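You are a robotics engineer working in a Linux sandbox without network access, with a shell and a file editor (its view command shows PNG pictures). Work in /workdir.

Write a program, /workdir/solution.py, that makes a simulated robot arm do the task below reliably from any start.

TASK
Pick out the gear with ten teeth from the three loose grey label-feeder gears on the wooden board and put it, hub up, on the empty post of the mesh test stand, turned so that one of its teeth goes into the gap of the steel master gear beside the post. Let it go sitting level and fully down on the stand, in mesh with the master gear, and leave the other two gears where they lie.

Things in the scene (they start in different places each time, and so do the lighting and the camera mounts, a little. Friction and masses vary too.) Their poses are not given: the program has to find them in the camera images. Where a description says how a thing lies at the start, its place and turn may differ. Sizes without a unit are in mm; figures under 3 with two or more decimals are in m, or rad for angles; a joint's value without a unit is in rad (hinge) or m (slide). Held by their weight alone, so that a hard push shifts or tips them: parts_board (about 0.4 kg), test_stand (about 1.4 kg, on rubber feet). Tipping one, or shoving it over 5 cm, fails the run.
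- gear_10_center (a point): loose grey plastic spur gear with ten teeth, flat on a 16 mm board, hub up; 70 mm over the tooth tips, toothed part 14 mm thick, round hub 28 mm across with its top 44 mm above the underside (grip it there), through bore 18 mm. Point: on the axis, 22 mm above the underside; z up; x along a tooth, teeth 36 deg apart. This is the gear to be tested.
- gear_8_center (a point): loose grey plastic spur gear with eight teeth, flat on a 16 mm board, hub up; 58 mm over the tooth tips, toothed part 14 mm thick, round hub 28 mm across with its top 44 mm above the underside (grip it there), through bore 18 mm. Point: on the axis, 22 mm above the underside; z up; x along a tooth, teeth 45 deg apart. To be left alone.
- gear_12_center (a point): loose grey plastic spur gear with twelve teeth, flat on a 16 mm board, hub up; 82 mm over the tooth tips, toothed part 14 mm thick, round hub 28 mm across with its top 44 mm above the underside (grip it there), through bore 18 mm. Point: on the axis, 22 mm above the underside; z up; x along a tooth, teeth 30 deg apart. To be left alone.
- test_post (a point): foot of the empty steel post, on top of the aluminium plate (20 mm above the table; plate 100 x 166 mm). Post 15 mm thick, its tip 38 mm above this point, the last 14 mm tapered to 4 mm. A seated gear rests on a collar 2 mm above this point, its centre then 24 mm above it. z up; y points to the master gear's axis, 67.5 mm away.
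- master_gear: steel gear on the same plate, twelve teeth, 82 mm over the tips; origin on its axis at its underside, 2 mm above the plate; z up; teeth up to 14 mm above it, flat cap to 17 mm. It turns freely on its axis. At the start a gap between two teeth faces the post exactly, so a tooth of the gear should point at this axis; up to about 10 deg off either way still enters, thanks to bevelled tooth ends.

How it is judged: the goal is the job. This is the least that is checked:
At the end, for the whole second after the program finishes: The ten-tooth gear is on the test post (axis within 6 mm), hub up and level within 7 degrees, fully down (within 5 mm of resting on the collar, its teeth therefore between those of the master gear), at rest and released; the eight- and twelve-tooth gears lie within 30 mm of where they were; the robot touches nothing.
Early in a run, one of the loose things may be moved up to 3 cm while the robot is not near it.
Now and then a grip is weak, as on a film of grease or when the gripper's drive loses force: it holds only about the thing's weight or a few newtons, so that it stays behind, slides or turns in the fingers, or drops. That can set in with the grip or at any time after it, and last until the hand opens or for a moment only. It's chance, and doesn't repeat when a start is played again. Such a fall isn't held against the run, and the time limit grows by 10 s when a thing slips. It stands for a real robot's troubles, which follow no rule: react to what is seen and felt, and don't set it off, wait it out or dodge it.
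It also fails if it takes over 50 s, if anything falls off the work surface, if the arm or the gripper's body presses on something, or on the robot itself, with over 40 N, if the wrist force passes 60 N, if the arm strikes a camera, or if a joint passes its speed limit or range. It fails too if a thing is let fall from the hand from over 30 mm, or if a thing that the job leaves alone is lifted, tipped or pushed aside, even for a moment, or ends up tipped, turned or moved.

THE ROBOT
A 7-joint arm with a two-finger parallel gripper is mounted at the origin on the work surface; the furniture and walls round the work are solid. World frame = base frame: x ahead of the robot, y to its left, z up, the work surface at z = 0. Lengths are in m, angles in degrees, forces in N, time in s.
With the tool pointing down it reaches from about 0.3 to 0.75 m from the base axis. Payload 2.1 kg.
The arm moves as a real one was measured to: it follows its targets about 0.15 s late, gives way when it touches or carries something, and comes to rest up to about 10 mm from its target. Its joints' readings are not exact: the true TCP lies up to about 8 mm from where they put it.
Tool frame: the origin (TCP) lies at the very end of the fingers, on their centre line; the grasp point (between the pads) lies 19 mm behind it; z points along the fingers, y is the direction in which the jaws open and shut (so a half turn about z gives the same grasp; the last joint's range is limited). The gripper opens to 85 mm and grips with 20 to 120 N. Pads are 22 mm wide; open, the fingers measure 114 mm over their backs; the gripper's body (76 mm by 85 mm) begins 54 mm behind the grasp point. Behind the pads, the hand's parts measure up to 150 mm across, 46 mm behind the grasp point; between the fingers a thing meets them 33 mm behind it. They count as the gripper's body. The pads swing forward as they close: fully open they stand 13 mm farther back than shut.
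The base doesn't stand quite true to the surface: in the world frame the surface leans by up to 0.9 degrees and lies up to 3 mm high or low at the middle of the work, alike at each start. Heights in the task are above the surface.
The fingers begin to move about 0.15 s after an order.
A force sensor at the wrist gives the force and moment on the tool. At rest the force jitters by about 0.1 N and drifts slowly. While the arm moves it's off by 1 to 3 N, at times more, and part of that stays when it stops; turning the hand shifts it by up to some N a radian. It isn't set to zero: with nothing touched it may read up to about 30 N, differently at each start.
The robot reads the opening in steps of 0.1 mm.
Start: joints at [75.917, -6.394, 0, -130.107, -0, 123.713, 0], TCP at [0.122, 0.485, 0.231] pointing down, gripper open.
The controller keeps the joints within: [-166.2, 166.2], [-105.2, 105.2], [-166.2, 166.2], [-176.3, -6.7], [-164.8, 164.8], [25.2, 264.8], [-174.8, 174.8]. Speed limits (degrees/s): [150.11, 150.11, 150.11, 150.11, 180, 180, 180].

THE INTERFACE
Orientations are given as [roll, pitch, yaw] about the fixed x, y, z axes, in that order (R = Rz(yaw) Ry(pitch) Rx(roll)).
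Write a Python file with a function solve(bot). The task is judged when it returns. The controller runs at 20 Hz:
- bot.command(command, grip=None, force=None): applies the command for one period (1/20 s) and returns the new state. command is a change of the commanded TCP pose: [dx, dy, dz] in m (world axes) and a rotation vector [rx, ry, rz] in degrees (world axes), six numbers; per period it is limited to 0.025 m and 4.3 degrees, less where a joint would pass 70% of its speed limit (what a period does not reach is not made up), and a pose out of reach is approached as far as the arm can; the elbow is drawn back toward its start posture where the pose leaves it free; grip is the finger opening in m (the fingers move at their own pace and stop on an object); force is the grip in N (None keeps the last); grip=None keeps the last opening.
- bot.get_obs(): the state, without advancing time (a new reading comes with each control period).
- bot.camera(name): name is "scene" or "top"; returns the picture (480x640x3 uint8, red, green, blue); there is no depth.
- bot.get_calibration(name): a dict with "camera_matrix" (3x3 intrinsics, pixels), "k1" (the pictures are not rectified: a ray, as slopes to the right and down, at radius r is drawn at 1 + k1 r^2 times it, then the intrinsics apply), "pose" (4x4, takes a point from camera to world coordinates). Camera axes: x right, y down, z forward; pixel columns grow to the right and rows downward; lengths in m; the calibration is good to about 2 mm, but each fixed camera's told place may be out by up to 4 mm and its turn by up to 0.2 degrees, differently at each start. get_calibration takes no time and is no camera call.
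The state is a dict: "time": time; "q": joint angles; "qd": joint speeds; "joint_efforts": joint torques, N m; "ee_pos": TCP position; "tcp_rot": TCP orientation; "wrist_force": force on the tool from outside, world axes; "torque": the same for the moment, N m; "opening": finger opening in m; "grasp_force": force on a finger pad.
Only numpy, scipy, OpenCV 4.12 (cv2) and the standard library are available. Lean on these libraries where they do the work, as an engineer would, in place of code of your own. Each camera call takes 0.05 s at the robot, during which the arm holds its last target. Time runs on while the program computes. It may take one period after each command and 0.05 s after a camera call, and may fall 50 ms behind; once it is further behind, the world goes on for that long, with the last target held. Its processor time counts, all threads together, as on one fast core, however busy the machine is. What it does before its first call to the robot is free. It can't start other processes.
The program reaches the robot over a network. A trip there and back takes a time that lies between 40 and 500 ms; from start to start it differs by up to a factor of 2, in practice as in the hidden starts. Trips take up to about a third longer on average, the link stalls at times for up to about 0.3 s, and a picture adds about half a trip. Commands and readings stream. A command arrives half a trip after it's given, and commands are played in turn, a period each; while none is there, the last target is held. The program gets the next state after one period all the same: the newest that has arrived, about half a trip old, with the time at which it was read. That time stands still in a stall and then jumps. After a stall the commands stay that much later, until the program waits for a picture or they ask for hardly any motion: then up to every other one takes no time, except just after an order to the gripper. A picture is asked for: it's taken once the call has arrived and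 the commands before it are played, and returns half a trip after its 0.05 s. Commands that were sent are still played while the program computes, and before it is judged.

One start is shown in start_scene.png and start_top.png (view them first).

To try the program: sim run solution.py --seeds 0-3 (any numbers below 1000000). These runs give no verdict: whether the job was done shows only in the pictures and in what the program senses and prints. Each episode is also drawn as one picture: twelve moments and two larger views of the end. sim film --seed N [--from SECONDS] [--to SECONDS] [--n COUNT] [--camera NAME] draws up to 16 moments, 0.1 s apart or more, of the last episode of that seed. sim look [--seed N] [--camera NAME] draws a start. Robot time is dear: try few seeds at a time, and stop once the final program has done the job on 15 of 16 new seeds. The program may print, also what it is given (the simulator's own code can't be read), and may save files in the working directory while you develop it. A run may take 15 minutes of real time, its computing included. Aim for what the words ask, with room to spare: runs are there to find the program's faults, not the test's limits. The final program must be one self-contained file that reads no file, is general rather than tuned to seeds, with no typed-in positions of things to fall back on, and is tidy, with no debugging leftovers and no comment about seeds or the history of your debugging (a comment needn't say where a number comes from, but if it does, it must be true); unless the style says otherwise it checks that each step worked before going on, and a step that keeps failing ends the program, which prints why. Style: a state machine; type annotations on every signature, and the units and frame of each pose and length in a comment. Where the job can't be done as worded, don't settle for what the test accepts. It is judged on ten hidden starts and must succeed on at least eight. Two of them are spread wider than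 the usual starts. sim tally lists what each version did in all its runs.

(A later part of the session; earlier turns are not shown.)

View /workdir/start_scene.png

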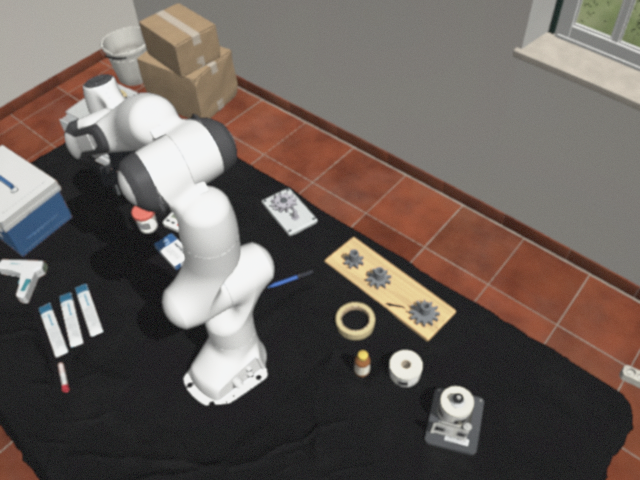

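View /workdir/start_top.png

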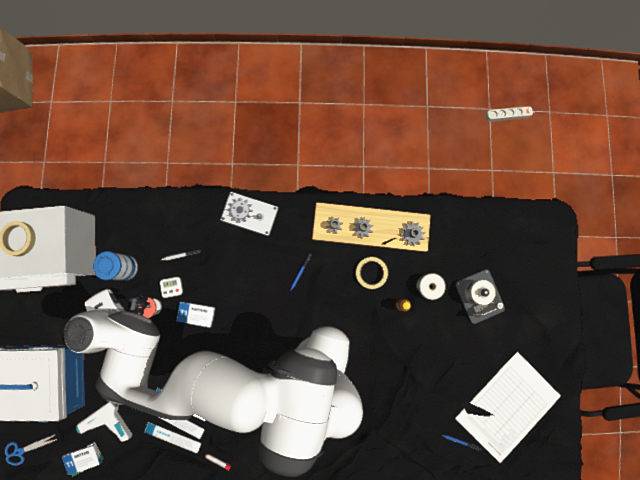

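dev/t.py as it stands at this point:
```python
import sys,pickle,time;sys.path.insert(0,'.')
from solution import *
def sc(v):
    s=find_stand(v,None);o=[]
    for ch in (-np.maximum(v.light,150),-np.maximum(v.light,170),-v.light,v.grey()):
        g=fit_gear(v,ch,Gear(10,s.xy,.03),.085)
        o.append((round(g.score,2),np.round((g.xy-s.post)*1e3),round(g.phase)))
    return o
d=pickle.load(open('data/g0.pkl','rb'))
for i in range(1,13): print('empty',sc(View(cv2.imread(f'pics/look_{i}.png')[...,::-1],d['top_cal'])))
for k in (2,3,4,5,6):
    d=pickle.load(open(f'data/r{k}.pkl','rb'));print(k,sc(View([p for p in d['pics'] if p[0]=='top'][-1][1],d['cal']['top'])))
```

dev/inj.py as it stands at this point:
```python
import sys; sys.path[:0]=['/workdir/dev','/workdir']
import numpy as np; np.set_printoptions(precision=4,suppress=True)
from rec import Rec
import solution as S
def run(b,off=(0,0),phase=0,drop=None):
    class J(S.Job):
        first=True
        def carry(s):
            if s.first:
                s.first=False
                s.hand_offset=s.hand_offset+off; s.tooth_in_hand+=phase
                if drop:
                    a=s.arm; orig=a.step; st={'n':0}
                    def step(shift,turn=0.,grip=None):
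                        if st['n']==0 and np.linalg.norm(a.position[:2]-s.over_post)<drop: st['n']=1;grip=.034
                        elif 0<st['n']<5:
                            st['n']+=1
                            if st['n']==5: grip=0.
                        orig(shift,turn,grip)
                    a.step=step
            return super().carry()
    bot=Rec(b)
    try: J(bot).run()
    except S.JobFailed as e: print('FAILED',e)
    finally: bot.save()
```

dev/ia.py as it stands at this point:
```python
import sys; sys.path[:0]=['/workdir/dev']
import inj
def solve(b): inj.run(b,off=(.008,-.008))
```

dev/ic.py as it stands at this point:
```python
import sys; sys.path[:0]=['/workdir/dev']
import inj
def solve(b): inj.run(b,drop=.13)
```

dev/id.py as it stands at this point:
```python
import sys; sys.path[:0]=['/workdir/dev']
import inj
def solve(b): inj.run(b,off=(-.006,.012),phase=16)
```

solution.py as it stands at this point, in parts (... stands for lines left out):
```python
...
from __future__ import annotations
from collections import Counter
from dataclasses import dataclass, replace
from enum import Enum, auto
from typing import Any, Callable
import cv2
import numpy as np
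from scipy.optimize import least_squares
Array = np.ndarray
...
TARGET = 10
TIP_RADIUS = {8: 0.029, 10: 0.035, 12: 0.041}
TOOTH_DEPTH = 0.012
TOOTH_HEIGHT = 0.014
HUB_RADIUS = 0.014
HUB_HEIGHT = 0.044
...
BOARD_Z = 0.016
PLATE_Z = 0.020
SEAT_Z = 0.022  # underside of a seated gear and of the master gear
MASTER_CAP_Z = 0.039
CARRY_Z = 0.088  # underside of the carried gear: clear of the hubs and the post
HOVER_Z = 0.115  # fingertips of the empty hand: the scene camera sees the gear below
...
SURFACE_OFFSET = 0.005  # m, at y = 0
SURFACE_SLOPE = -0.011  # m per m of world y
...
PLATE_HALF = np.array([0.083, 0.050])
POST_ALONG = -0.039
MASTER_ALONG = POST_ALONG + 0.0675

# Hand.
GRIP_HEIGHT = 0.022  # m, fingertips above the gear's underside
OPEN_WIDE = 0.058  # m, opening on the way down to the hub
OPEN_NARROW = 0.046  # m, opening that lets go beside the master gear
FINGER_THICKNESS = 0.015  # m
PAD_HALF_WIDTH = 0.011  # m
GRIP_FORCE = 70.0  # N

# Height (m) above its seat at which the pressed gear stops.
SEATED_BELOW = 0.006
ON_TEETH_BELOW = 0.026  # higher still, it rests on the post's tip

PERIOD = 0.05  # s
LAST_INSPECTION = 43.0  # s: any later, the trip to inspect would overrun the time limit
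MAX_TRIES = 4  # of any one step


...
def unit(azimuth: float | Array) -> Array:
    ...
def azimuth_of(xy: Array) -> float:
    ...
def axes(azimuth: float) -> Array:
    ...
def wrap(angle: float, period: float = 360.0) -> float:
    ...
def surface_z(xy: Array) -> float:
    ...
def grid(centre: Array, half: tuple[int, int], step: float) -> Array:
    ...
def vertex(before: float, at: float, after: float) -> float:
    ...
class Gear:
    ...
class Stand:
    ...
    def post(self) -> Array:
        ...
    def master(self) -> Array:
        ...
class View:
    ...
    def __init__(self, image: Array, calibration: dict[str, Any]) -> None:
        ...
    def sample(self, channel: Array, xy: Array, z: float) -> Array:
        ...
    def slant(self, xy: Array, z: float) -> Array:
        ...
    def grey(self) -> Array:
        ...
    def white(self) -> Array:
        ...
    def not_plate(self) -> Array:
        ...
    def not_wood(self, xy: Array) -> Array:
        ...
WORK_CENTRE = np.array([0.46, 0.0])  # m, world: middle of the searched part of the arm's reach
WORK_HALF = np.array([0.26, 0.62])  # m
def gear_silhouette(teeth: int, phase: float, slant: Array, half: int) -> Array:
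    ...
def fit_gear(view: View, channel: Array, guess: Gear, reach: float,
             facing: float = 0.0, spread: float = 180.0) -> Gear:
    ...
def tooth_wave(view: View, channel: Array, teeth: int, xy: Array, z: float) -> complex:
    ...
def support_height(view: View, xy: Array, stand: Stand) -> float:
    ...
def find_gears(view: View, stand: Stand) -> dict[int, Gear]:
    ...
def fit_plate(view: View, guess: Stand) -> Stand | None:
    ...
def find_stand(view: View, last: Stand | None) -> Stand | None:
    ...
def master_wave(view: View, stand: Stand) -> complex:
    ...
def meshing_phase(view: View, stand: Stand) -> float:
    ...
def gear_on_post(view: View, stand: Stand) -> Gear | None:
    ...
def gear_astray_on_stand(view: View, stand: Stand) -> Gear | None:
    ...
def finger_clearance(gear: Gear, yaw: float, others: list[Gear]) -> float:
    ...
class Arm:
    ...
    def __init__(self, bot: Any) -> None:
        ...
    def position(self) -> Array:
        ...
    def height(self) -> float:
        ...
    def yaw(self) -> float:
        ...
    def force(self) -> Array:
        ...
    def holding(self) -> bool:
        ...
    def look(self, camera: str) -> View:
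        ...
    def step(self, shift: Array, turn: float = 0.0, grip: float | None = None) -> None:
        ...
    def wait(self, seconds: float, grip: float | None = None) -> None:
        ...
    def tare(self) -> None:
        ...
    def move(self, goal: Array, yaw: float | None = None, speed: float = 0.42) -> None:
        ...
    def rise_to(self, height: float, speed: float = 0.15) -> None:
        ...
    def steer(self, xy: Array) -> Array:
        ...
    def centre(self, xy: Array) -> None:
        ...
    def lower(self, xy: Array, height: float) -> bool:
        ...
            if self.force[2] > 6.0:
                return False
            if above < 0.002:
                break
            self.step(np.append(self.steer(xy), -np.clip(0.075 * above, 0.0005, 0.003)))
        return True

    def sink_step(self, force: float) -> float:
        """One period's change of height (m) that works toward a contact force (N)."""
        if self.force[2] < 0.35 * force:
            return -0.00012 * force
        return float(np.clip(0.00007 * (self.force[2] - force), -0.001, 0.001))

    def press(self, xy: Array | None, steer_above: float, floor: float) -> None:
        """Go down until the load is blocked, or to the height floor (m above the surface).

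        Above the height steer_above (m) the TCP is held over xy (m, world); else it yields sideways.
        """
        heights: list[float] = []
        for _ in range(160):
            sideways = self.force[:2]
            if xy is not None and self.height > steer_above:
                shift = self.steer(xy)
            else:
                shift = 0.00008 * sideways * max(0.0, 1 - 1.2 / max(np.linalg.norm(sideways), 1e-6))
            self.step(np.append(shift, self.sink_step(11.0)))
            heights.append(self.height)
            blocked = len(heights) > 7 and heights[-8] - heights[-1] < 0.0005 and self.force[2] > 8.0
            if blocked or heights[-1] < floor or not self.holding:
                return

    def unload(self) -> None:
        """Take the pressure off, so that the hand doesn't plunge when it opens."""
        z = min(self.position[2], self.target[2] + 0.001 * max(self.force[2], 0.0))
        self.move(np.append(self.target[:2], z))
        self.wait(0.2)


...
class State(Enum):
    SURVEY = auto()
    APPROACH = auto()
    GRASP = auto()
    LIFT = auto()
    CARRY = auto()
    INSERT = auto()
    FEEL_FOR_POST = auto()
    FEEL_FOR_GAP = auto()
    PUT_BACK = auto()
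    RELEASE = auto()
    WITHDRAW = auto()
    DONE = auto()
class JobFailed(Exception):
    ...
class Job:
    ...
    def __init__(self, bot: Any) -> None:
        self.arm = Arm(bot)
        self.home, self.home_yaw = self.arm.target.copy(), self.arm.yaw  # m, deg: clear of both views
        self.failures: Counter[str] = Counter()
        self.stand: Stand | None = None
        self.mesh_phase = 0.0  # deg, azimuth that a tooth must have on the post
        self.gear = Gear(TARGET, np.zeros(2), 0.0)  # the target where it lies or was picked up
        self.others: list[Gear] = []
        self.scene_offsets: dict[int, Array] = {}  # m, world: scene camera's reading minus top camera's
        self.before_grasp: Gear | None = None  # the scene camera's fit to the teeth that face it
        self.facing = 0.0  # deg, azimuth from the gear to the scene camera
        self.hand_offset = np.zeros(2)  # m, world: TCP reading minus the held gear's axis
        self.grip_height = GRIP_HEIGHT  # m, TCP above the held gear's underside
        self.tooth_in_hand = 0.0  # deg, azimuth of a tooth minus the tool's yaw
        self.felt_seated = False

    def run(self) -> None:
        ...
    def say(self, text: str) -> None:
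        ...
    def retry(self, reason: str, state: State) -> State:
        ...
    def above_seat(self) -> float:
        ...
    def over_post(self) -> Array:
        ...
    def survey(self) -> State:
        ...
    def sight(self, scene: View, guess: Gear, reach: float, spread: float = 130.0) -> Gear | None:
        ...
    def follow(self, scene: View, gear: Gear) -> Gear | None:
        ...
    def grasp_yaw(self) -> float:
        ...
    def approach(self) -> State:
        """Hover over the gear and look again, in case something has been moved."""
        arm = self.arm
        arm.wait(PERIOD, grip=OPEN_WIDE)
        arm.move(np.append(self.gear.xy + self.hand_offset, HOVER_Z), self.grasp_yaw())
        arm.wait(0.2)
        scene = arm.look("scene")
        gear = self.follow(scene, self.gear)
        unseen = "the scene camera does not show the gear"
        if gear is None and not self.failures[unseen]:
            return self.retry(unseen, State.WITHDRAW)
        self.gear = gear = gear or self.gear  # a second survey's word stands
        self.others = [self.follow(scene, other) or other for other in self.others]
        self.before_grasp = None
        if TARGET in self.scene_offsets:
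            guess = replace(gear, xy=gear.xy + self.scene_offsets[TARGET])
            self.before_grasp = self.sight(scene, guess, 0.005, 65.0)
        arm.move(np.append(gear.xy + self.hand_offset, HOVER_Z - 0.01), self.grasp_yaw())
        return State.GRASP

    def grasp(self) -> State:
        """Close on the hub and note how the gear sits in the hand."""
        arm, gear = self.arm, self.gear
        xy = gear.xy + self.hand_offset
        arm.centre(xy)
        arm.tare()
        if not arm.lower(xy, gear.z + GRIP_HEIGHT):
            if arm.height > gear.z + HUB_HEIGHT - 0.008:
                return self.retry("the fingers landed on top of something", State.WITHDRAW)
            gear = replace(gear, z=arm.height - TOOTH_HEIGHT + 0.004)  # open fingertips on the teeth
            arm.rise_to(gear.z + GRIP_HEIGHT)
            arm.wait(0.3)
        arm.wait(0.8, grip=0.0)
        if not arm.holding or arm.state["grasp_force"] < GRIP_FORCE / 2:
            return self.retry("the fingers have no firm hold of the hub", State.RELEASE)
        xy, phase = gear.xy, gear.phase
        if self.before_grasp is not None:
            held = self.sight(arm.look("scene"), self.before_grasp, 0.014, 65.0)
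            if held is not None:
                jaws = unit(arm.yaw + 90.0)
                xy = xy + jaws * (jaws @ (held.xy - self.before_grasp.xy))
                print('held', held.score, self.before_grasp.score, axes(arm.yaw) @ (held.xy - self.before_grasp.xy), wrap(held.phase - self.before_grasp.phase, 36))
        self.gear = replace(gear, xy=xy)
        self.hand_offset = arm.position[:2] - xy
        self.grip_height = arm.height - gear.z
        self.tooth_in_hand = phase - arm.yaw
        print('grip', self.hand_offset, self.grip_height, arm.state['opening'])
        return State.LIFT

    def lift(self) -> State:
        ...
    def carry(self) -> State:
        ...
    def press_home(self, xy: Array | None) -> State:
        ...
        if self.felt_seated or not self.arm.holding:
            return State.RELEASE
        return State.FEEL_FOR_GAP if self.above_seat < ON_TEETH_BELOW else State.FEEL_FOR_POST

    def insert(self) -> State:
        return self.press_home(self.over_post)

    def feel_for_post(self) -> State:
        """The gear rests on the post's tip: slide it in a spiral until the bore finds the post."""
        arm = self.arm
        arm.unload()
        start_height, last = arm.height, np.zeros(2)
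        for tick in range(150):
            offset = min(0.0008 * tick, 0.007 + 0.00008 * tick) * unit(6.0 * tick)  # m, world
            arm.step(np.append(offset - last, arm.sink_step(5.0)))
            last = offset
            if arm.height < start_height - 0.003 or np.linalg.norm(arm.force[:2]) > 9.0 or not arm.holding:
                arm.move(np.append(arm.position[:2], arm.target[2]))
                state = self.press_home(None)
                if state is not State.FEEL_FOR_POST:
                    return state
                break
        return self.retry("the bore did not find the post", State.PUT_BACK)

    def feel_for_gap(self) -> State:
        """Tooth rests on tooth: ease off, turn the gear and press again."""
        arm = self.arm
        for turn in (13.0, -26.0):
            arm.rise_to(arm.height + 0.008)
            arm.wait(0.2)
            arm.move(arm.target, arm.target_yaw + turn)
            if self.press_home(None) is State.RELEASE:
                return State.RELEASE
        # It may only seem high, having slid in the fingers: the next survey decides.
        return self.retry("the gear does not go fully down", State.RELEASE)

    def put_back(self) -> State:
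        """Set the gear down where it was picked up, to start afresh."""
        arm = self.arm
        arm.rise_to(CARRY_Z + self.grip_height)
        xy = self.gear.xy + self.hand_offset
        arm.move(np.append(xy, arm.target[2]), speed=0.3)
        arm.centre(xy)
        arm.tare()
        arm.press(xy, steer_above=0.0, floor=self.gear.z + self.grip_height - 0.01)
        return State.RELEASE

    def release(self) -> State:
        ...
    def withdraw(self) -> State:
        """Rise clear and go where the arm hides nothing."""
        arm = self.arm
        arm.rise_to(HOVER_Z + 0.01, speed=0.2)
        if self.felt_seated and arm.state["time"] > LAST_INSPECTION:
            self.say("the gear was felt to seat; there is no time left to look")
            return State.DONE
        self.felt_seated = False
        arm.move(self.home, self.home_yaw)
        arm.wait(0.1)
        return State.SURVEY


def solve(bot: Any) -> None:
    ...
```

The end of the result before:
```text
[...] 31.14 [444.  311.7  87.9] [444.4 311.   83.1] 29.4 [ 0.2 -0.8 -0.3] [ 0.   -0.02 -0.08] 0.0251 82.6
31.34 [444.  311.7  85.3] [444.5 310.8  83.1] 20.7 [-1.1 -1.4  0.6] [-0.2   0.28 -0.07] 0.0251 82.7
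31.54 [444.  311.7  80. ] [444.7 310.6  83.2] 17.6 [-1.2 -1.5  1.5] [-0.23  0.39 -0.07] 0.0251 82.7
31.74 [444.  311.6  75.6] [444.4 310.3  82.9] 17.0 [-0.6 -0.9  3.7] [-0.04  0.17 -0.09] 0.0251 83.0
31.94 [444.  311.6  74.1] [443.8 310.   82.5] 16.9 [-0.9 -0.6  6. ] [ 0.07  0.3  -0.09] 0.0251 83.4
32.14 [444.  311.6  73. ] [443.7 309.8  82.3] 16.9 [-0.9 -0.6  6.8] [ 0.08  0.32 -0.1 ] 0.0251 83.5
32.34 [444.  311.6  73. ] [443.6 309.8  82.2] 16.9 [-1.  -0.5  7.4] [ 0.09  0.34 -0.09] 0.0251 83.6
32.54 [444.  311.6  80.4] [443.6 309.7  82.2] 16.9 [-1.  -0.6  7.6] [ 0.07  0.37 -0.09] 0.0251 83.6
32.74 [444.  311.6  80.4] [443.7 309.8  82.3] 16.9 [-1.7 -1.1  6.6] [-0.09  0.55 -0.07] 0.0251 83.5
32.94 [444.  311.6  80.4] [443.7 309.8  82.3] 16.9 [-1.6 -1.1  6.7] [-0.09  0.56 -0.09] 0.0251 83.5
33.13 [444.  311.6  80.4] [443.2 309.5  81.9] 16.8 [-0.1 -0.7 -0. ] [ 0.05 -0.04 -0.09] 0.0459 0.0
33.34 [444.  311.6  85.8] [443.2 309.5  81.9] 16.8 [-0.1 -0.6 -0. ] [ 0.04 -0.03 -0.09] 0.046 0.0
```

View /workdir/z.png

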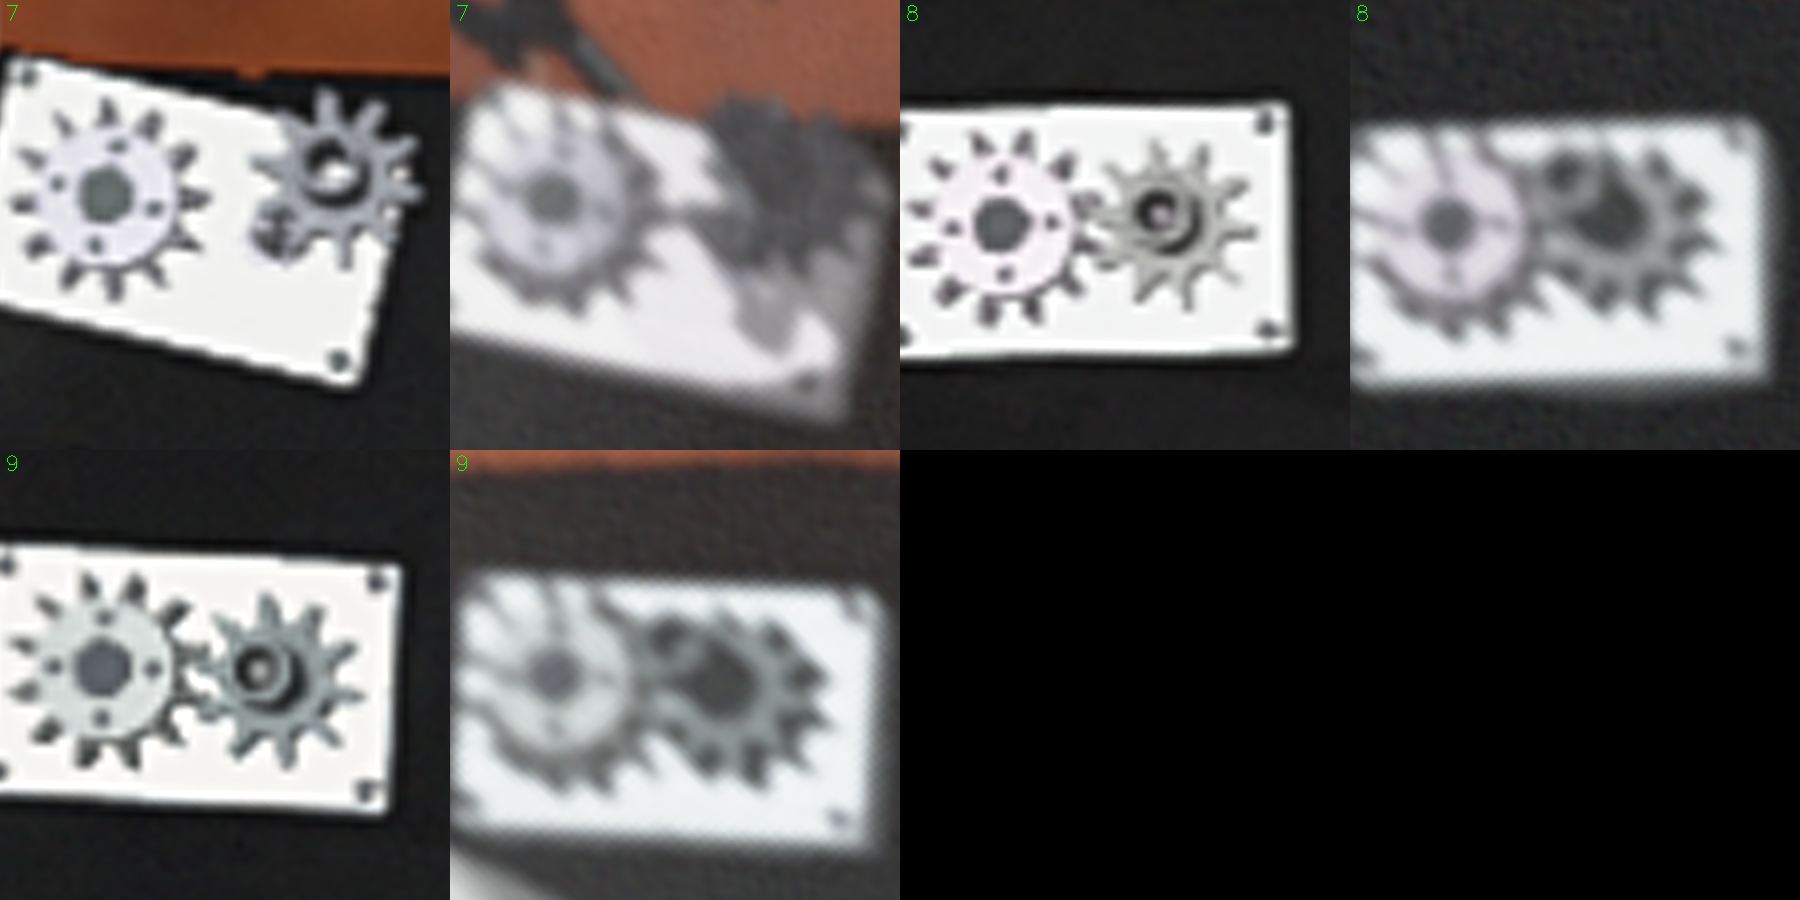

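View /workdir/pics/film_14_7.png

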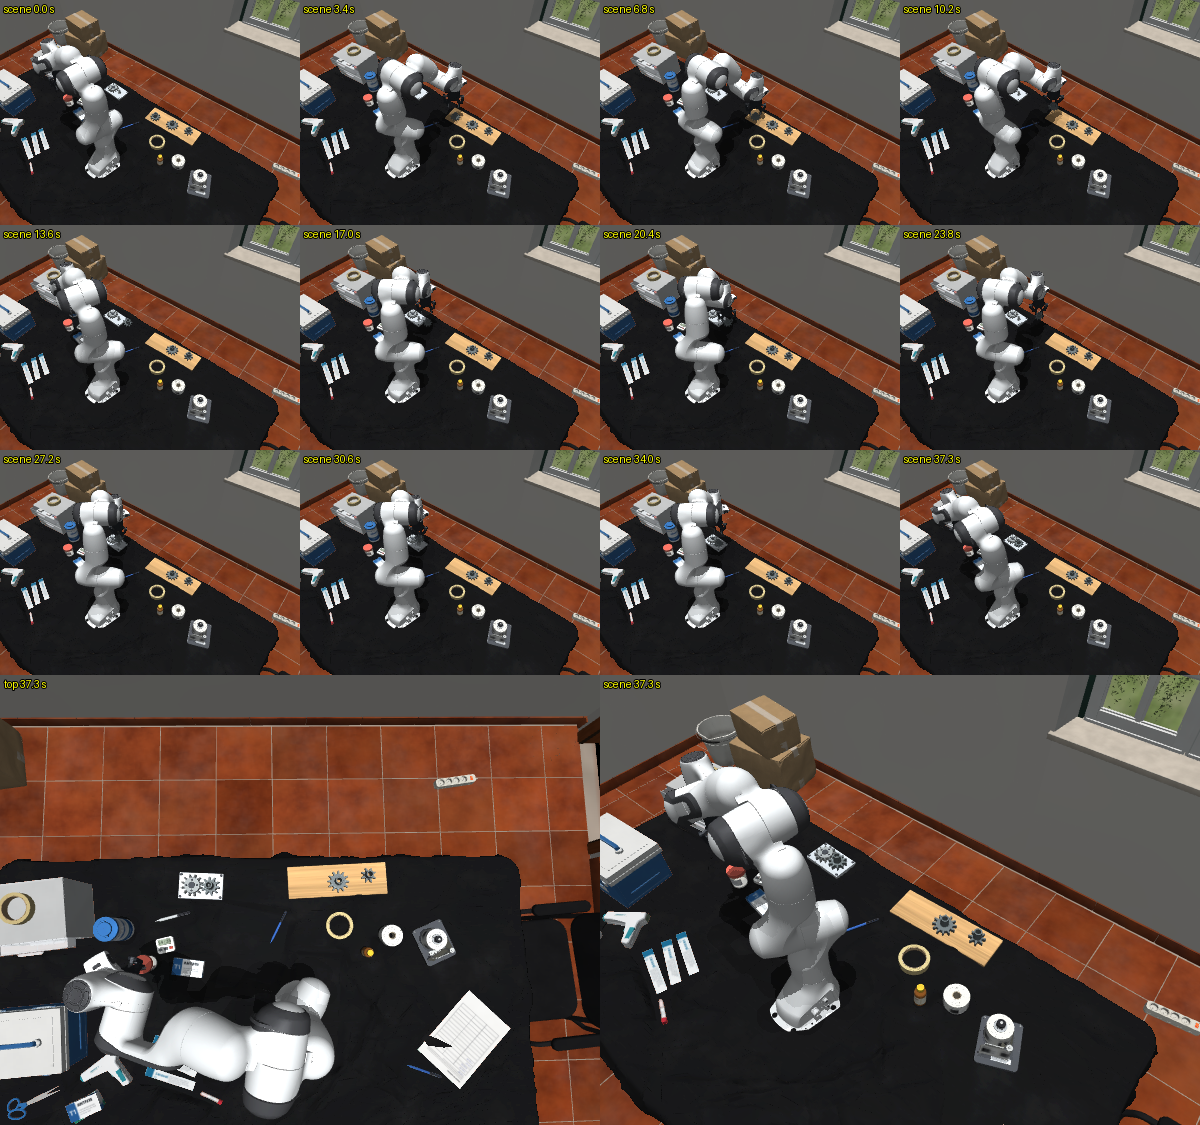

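```bash
cd /workdir; cat > dev/t.py <<'E'
import pickle,numpy as np
from scipy.spatial.transform import Rotation as R
np.set_printoptions(precision=1,suppress=True,linewidth=200)
def load(k):
    L=pickle.load(open(f'data/r{k}.pkl','rb'))['log']
    g=lambda n:np.array([o[n] for o in L]);return g('time'),g('ee_pos'),g('wrist_force'),g('torque'),R.from_euler('xyz',g('tcp_rot'),degrees=True).as_matrix()[:,:,2]
for k,a,b in((7,14.0,17.6),(7,35.7,39)):
    t,p,F,T,Z=load(k);m=(t>a)&(t<b)
    from scipy.optimize import least_squares
    F0=F[(t>a-2)&(t<a-1)].mean(0)
    def res(x):
        c=np.array([x[0],x[1],p[m][:,2].mean()-.022]);o=p[m]-x[2]*Z[m]
        return (np.cross(c-o,F[m]-F0)+x[3:6]-T[m]).ravel()
    s=least_squares(res,[.47,.16,.25,0,0,0]);print(s.x[:3]*1e3,np.std(s.fun),p[m][0]*1e3)
for k,a,b in((7,14.15,15.3),(7,35.8,37),(7,20.05,21),(5,19.3,20.25),(3,14.7,15.7),(8,13.3,13.8),(9,27.7,28.4)):
    t,p,F,T,Z=load(k);m=(t>a)&(t<b)
    for Lv in (.23,.25,.27):
        M=T[m]-np.cross((Lv+.022)*Z[m],F[m]);f=F[m][:,2]
        ry=np.polyfit(f,M[:,0],1)[0];rx=-np.polyfit(f,M[:,1],1)[0];print(k,a,Lv,np.array([rx,ry])*1e3,round(np.ptp(f),1),end=' | ')
    print()
E
python3 dev/t.py
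```

```text
[466.7 171.5 260.9] 0.035656277474920436 [473.  154.7  84.6]
[465.5 175.6 258.3] 0.03037575780207634 [471.1 159.1  83.7]
7 14.15 0.23 [-16.6   8. ] 8.0 | 7 14.15 0.25 [-12.5   8.8] 8.0 | 7 14.15 0.27 [-8.4  9.6] 8.0 | 
7 35.8 0.23 [-18.7  13. ] 8.4 | 7 35.8 0.25 [-14.3  14.1] 8.4 | 7 35.8 0.27 [-9.8 15.1] 8.4 | 
7 20.05 0.23 [3.5 9.3] 2.5 | 7 20.05 0.25 [-5.5 10. ] 2.5 | 7 20.05 0.27 [-14.5  10.6] 2.5 | 
5 19.3 0.23 [-3.1  3.5] 4.5 | 5 19.3 0.25 [-2.1  4. ] 4.5 | 5 19.3 0.27 [-1.1  4.5] 4.5 | 
3 14.7 0.23 [21.4 -3.8] 1.4 | 3 14.7 0.25 [15.2 -6.3] 1.4 | 3 14.7 0.27 [ 9.  -8.8] 1.4 | 
8 13.3 0.23 [-9.1 33.7] 2.0 | 8 13.3 0.25 [-3.1 36.2] 2.0 | 8 13.3 0.27 [ 2.8 38.6] 2.0 | 
9 27.7 0.23 [-18.8   6.3] 3.7 | 9 27.7 0.25 [-15.8   7.7] 3.7 | 9 27.7 0.27 [-12.7   9.1] 3.7 |
```

```bash
cd /workdir; python3 - <<'E'
s=open('solution.py').read()
def r(a,b):
    global s
    assert s.count(a)==1,(s.count(a),a)
    s=s.replace(a,b)
r("from scipy.optimize import least_squares\n","from scipy.optimize import least_squares\nfrom scipy.spatial.transform import Rotation\n")
r("GRIP_FORCE = 70.0  # N\n","GRIP_FORCE = 70.0  # N\nSENSOR_TO_TCP = 0.26  # m, along the tool's z axis, from the point about which moments are given\n")
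r("ON_TEETH_BELOW = 0.026  # higher still, it rests on the post's tip","ON_TEETH_BELOW = 0.020  # higher still, it rests on the post's tip\nCLEAR_OF_POST = 0.046")
r("""ON_TEETH_BELOW = 0.020  # higher still, it rests on the post's tip
CLEAR_OF_POST = 0.046""","""ON_TEETH_BELOW = 0.020  # higher still, it rests on the post's tip""")
r('''    def unload(self)''','''    def locate_contact(self, depth: float) -> Array | None:
        """Where the load is supported, depth (m) beyond the TCP: world xy (m) from the tool's axis.

        Presses harder, then eases off; the moment grows with the force by the contact's lever.
        """
        pushes, moments = [], []
        for rate, limit in ((-0.0006, 15.0), (0.0009, 2.0)):  # m per period, N
            for _ in range(30):
                if (self.force[2] - limit) * rate < 0:
                    break
                self.step(np.array([0.0, 0.0, rate]))
                axis = Rotation.from_euler("xyz", self.state["tcp_rot"], degrees=True).apply([0, 0, 1])
                pushes.append(self.force[2])
                moments.append(self.state["torque"] - np.cross((SENSOR_TO_TCP + depth) * axis, self.force))
        if len(pushes) < 8 or np.ptp(pushes) < 8.0:
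            return None
        lever = np.polyfit(pushes, moments, 1)[0]
        return np.array([-lever[1], lever[0]])

    def unload(self)''')
a=s.index("    def feel_for_post(self");b=s.index("    def feel_for_gap(self")
s=s[:a]+'''    def feel_for_post(self) -> State:
        """The gear rests on the post's tip: find the tip by the wrist moment and move over it."""
        arm = self.arm
        tip = arm.locate_contact(self.grip_height)
        print('tip', tip)
        self.probes += 1
        if tip is None or np.linalg.norm(tip) > TIP_RADIUS[TARGET] or self.probes > 2:
            return self.retry("the bore does not find the post", State.PUT_BACK)
        self.hand_offset = arm.position[:2] + tip - self.stand.post
        arm.rise_to(max(arm.height + 0.012, SEAT_Z + self.grip_height + 0.05))
        arm.move(arm.target + np.append(tip, 0.0))
        arm.centre(self.over_post)
        arm.tare()
        return State.INSERT

'''+s[b:]
r('''            if self.press_home(None) is State.RELEASE:
                return State.RELEASE
''','''            state = self.press_home(None)
            if state is not State.FEEL_FOR_GAP:
                return state
''')
r("        self.felt_seated = False\n\n    def run","        self.probes = 0  # for the post, with this grip\n        self.felt_seated = False\n\n    def run")
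r("""        self.grip_height = arm.height - gear.z
""","""        self.grip_height = min(arm.height - gear.z, GRIP_HEIGHT + 0.001)
        self.probes = 0
""")
r("""        self.gear = replace(gear, xy=xy)
        self.hand_offset = arm.position[:2] - xy
""","""                self.grasp_offset = jaws * (jaws @ (arm.position[:2] - xy))
        self.gear = replace(gear, xy=xy)
        if self.free_spot is None:
            self.free_spot = self.gear
        self.hand_offset = arm.position[:2] - xy
""")
r("""        self.hand_offset = np.zeros(2)""","""        self.free_spot: Gear | None = None  # where the target was first picked up
        self.grasp_offset = np.zeros(2)  # m, world: TCP reading minus the top camera's, as learned
        self.hand_offset = np.zeros(2)""")
r("np.append(self.gear.xy + self.hand_offset, HOVER_Z)","np.append(self.gear.xy + self.grasp_offset, HOVER_Z)")
r("np.append(gear.xy + self.hand_offset, HOVER_Z - 0.01)","np.append(gear.xy + self.grasp_offset, HOVER_Z - 0.01)")
r("        xy = gear.xy + self.hand_offset\n        arm.centre","        xy = gear.xy + self.grasp_offset\n        arm.centre")
r("where it was picked up, to start afresh","where it was first picked up, to start afresh")
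r("xy = self.gear.xy + self.hand_offset","xy = self.free_spot.xy + self.grasp_offset")
r("floor=self.gear.z +","floor=self.free_spot.z +")
r('''    def sink_step(self, force: float) -> float:
        """One period's change of height (m) that works toward a contact force (N)."""
        if self.force[2] < 0.35 * force:
            return -0.00012 * force
        return float(np.clip(0.00007 * (self.force[2] - force), -0.001, 0.001))
''','''    def sink_step(self) -> float:
        """One period's change of height (m) that works toward pressing with PRESS_FORCE."""
        if self.force[2] < 0.35 * PRESS_FORCE:
            return -0.0013
        return float(np.clip(0.00007 * (self.force[2] - PRESS_FORCE), -0.001, 0.001))
''')
r("self.sink_step(11.0)","self.sink_step()")
r("GRIP_FORCE = 70.0  # N\n","GRIP_FORCE = 70.0  # N\nPRESS_FORCE = 11.0  # N\n")
open('solution.py','w').write(s)
E
printf "import sys; sys.path[:0]=['/workdir/dev']\nimport inj\ndef solve(b): inj.run(b,drop=.3)\n" > dev/ie.py
sim run dev/ia.py --seeds 4; sim run dev/id.py --seeds 8; sim run dev/ic.py --seeds 7;  sim run dev/ie.py --seeds 11
```

```text
seed 4: ran (26.27 s, 1.09 s of it while the program computed)
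  peaks (forces smoothed over 0.04 s; joint_speed as a share of its limit): {'wrist_N': 15.88, 'joint_speed': 0.25}
  printed:
      0.0 s  SURVEY
    Gear(teeth=10, xy=array([ 0.4251, -0.1166]), z=0.016, phase=18.437442577710076, score=0.947328507900238)
      0.0 s  APPROACH
      4.8 s  GRASP
    held 0.9707760810852051 0.9735268354415894 [0.0004 0.0048] 0.8101402399194555
    grip [ 0.0041 -0.0041] 0.021934634371337552 0.025802000000000002
      8.6 s  LIFT
    stand [ 0.0178 -0.0087] 0.0951213665681081 0.01658043096111328
      9.9 s  CARRY
     12.4 s  INSERT
    press 0.03607322227273906 [0.0016 0.0005] [-1.7658 -0.4654  9.1661]
     14.5 s  FEEL_FOR_POST
    tip [-0.0128  0.014 ]
     18.1 s  INSERT
    press 0.0007488757585110348 [-0.002  -0.0014] [-1.3608 -1.1742  8.6659]
     20.6 s  RELEASE
     21.6 s  WITHDRAW
     24.2 s  SURVEY
    stand [0. 0.]
    Gear(teeth=10, xy=array([0.4611, 0.1664]), z=0.022, phase=7.449490192618409, score=0.9583583474159241) 2.1175516517109685
     24.2 s  the gear sits on the post, in mesh
    saved 10
seed 4 drawn, picture: /workdir/pics/film_15_4.png
1 run
seed 8: ran (29.62 s, 1.12 s of it while the program computed)
  peaks (forces smoothed over 0.04 s; joint_speed as a share of its limit): {'wrist_N': 18.21, 'joint_speed': 0.25}
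  printed:
      0.0 s  SURVEY
    Gear(teeth=10, xy=array([ 0.4053, -0.129 ]), z=0.016, phase=17.970591944755427, score=0.9519480466842651)
      0.0 s  APPROACH
      5.0 s  GRASP
    held 0.9750767946243286 0.9732596278190613 [0.0004 0.0015] -0.10039029361936258
    grip [ 0.0019 -0.0013] 0.021861612744255042 0.025935
      8.8 s  LIFT
    stand [0.0154 0.0028] 0.0895065286362069 0.14545100409964107
     10.1 s  CARRY
     13.0 s  INSERT
    press 0.036130670703211215 [0.0034 0.0023] [-3.4242  0.1566 13.4916]
     15.4 s  FEEL_FOR_POST
    tip [-0.0009 -0.0067]
     19.1 s  INSERT
    press 0.01372916053701543 [ 0.0017 -0.0052] [-2.4972 -3.5944 10.5241]
     21.5 s  FEEL_FOR_GAP
    press 0.0006522897244083808 [ 0.0022 -0.006 ] [-1.9895 -1.8169  9.7878]
     23.8 s  RELEASE
     24.8 s  WITHDRAW
     27.5 s  SURVEY
    stand [0. 0.]
    Gear(teeth=10, xy=array([0.4205, 0.1466]), z=0.022, phase=10.993350038070878, score=0.9285509586334229) -2.810558594981231
     27.5 s  the gear sits on the post, in mesh
    saved 11
seed 8 drawn, picture: /workdir/pics/film_16_8.png
1 run
seed 7: ran (34.48 s, 1.66 s of it while the program computed)
  peaks (forces smoothed over 0.04 s; joint_speed as a share of its limit): {'wrist_N': 8.94, 'joint_speed': 0.34}
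  printed:
      0.0 s  SURVEY
    Gear(teeth=10, xy=array([ 0.4254, -0.0373]), z=0.016, phase=11.231135301395284, score=0.9561609625816345)
      0.0 s  APPROACH
      4.3 s  GRASP
    held 0.9717177152633667 0.9727886915206909 [0.0003 0.0014] -0.7432797467824628
    grip [ 0.0018 -0.0011] 0.021481848935829828 0.02527
      8.2 s  LIFT
    stand [-0.014  -0.0076] -0.3091147704416102 0.2699757900769697
      9.5 s  CARRY
     12.1 s  the gear slipped out of the hand
     12.1 s  WITHDRAW
     13.9 s  SURVEY
    stand [0.     0.0001]
    Gear(teeth=10, xy=array([0.4495, 0.2359]), z=0.0, phase=32.556812457491574, score=0.9140265583992004)
     13.9 s  APPROACH
     17.4 s  GRASP
    grip [ 0.0019 -0.0016] 0.02126381379847228 0.025802000000000002
     21.6 s  LIFT
    stand [-0.0002  0.0002] -0.16623873150457769 0.058779212015252824
     24.0 s  CARRY
     25.9 s  INSERT
    press 0.0008454466364148025 [0.0025 0.0041] [-0.807   0.6285  8.4386]
     29.2 s  RELEASE
     30.2 s  WITHDRAW
     32.5 s  SURVEY
    stand [ 0.0003 -0.0003]
    Gear(teeth=10, xy=array([0.428 , 0.3103]), z=0.022, phase=15.141357645181317, score=0.9744247198104858) 0.1293362282317645
     32.5 s  the gear sits on the post, in mesh
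    saved 12
seed 7 drawn, picture: /workdir/pics/film_17_7.png
1 run
seed 11: ran (41.33 s, 3.2 s of it while the program computed)
  peaks (forces smoothed over 0.04 s; joint_speed as a share of its limit): {'wrist_N': 8.06, 'joint_speed': 0.22}
  printed:
      0.0 s  SURVEY
    Gear(teeth=10, xy=array([ 0.4138, -0.3145]), z=0.016, phase=25.923917652463086, score=0.9455960988998413)
      0.0 s  APPROACH
      5.5 s  GRASP
    held 0.9515123963356018 0.9577111601829529 [0.0003 0.0021] 0.5561957631255794
    grip [ 0.0022 -0.0021] 0.022025944129584057 0.025802000000000002
      9.5 s  LIFT
    stand [-0.0085  0.0253] 0.008073765409122302 -1.1509427734224005
     10.8 s  CARRY
     14.6 s  the gear slipped out of the hand
     14.6 s  WITHDRAW
     16.5 s  SURVEY
    stand [-0.  0.]
    Gear(teeth=10, xy=array([0.496 , 0.0364]), z=0.0, phase=-0.7058763735425964, score=0.9517602324485779)
     16.5 s  APPROACH
     20.4 s  GRASP
    grip [ 0.0023 -0.0018] 0.02159092980392755 0.025935
     24.6 s  LIFT
    stand [-0.0001  0.0001] -0.061486777914581126 -0.5466941612846199
     25.9 s  CARRY
     28.2 s  INSERT
    press 0.001322812691273545 [0.0019 0.0012] [-1.7464 -0.7204  8.2952]
     31.6 s  RELEASE
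     32.5 s  WITHDRAW
     34.9 s  SURVEY
    stand [ 0.     -0.0002]
     36.1 s  no ten-tooth gear is seen lying flat
     36.1 s  SURVEY
    stand [0. 0.]
     37.4 s  no ten-tooth gear is seen lying flat
     37.4 s  SURVEY
    stand [-0.  0.]
     38.6 s  no ten-tooth gear is seen lying flat
     38.6 s  SURVEY
    stand [ 0. -0.]
    FAILED no ten-tooth gear is seen lying flat (4 times)
    saved 13
seed 11 drawn, picture: /workdir/pics/film_18_11.png
1 run
```

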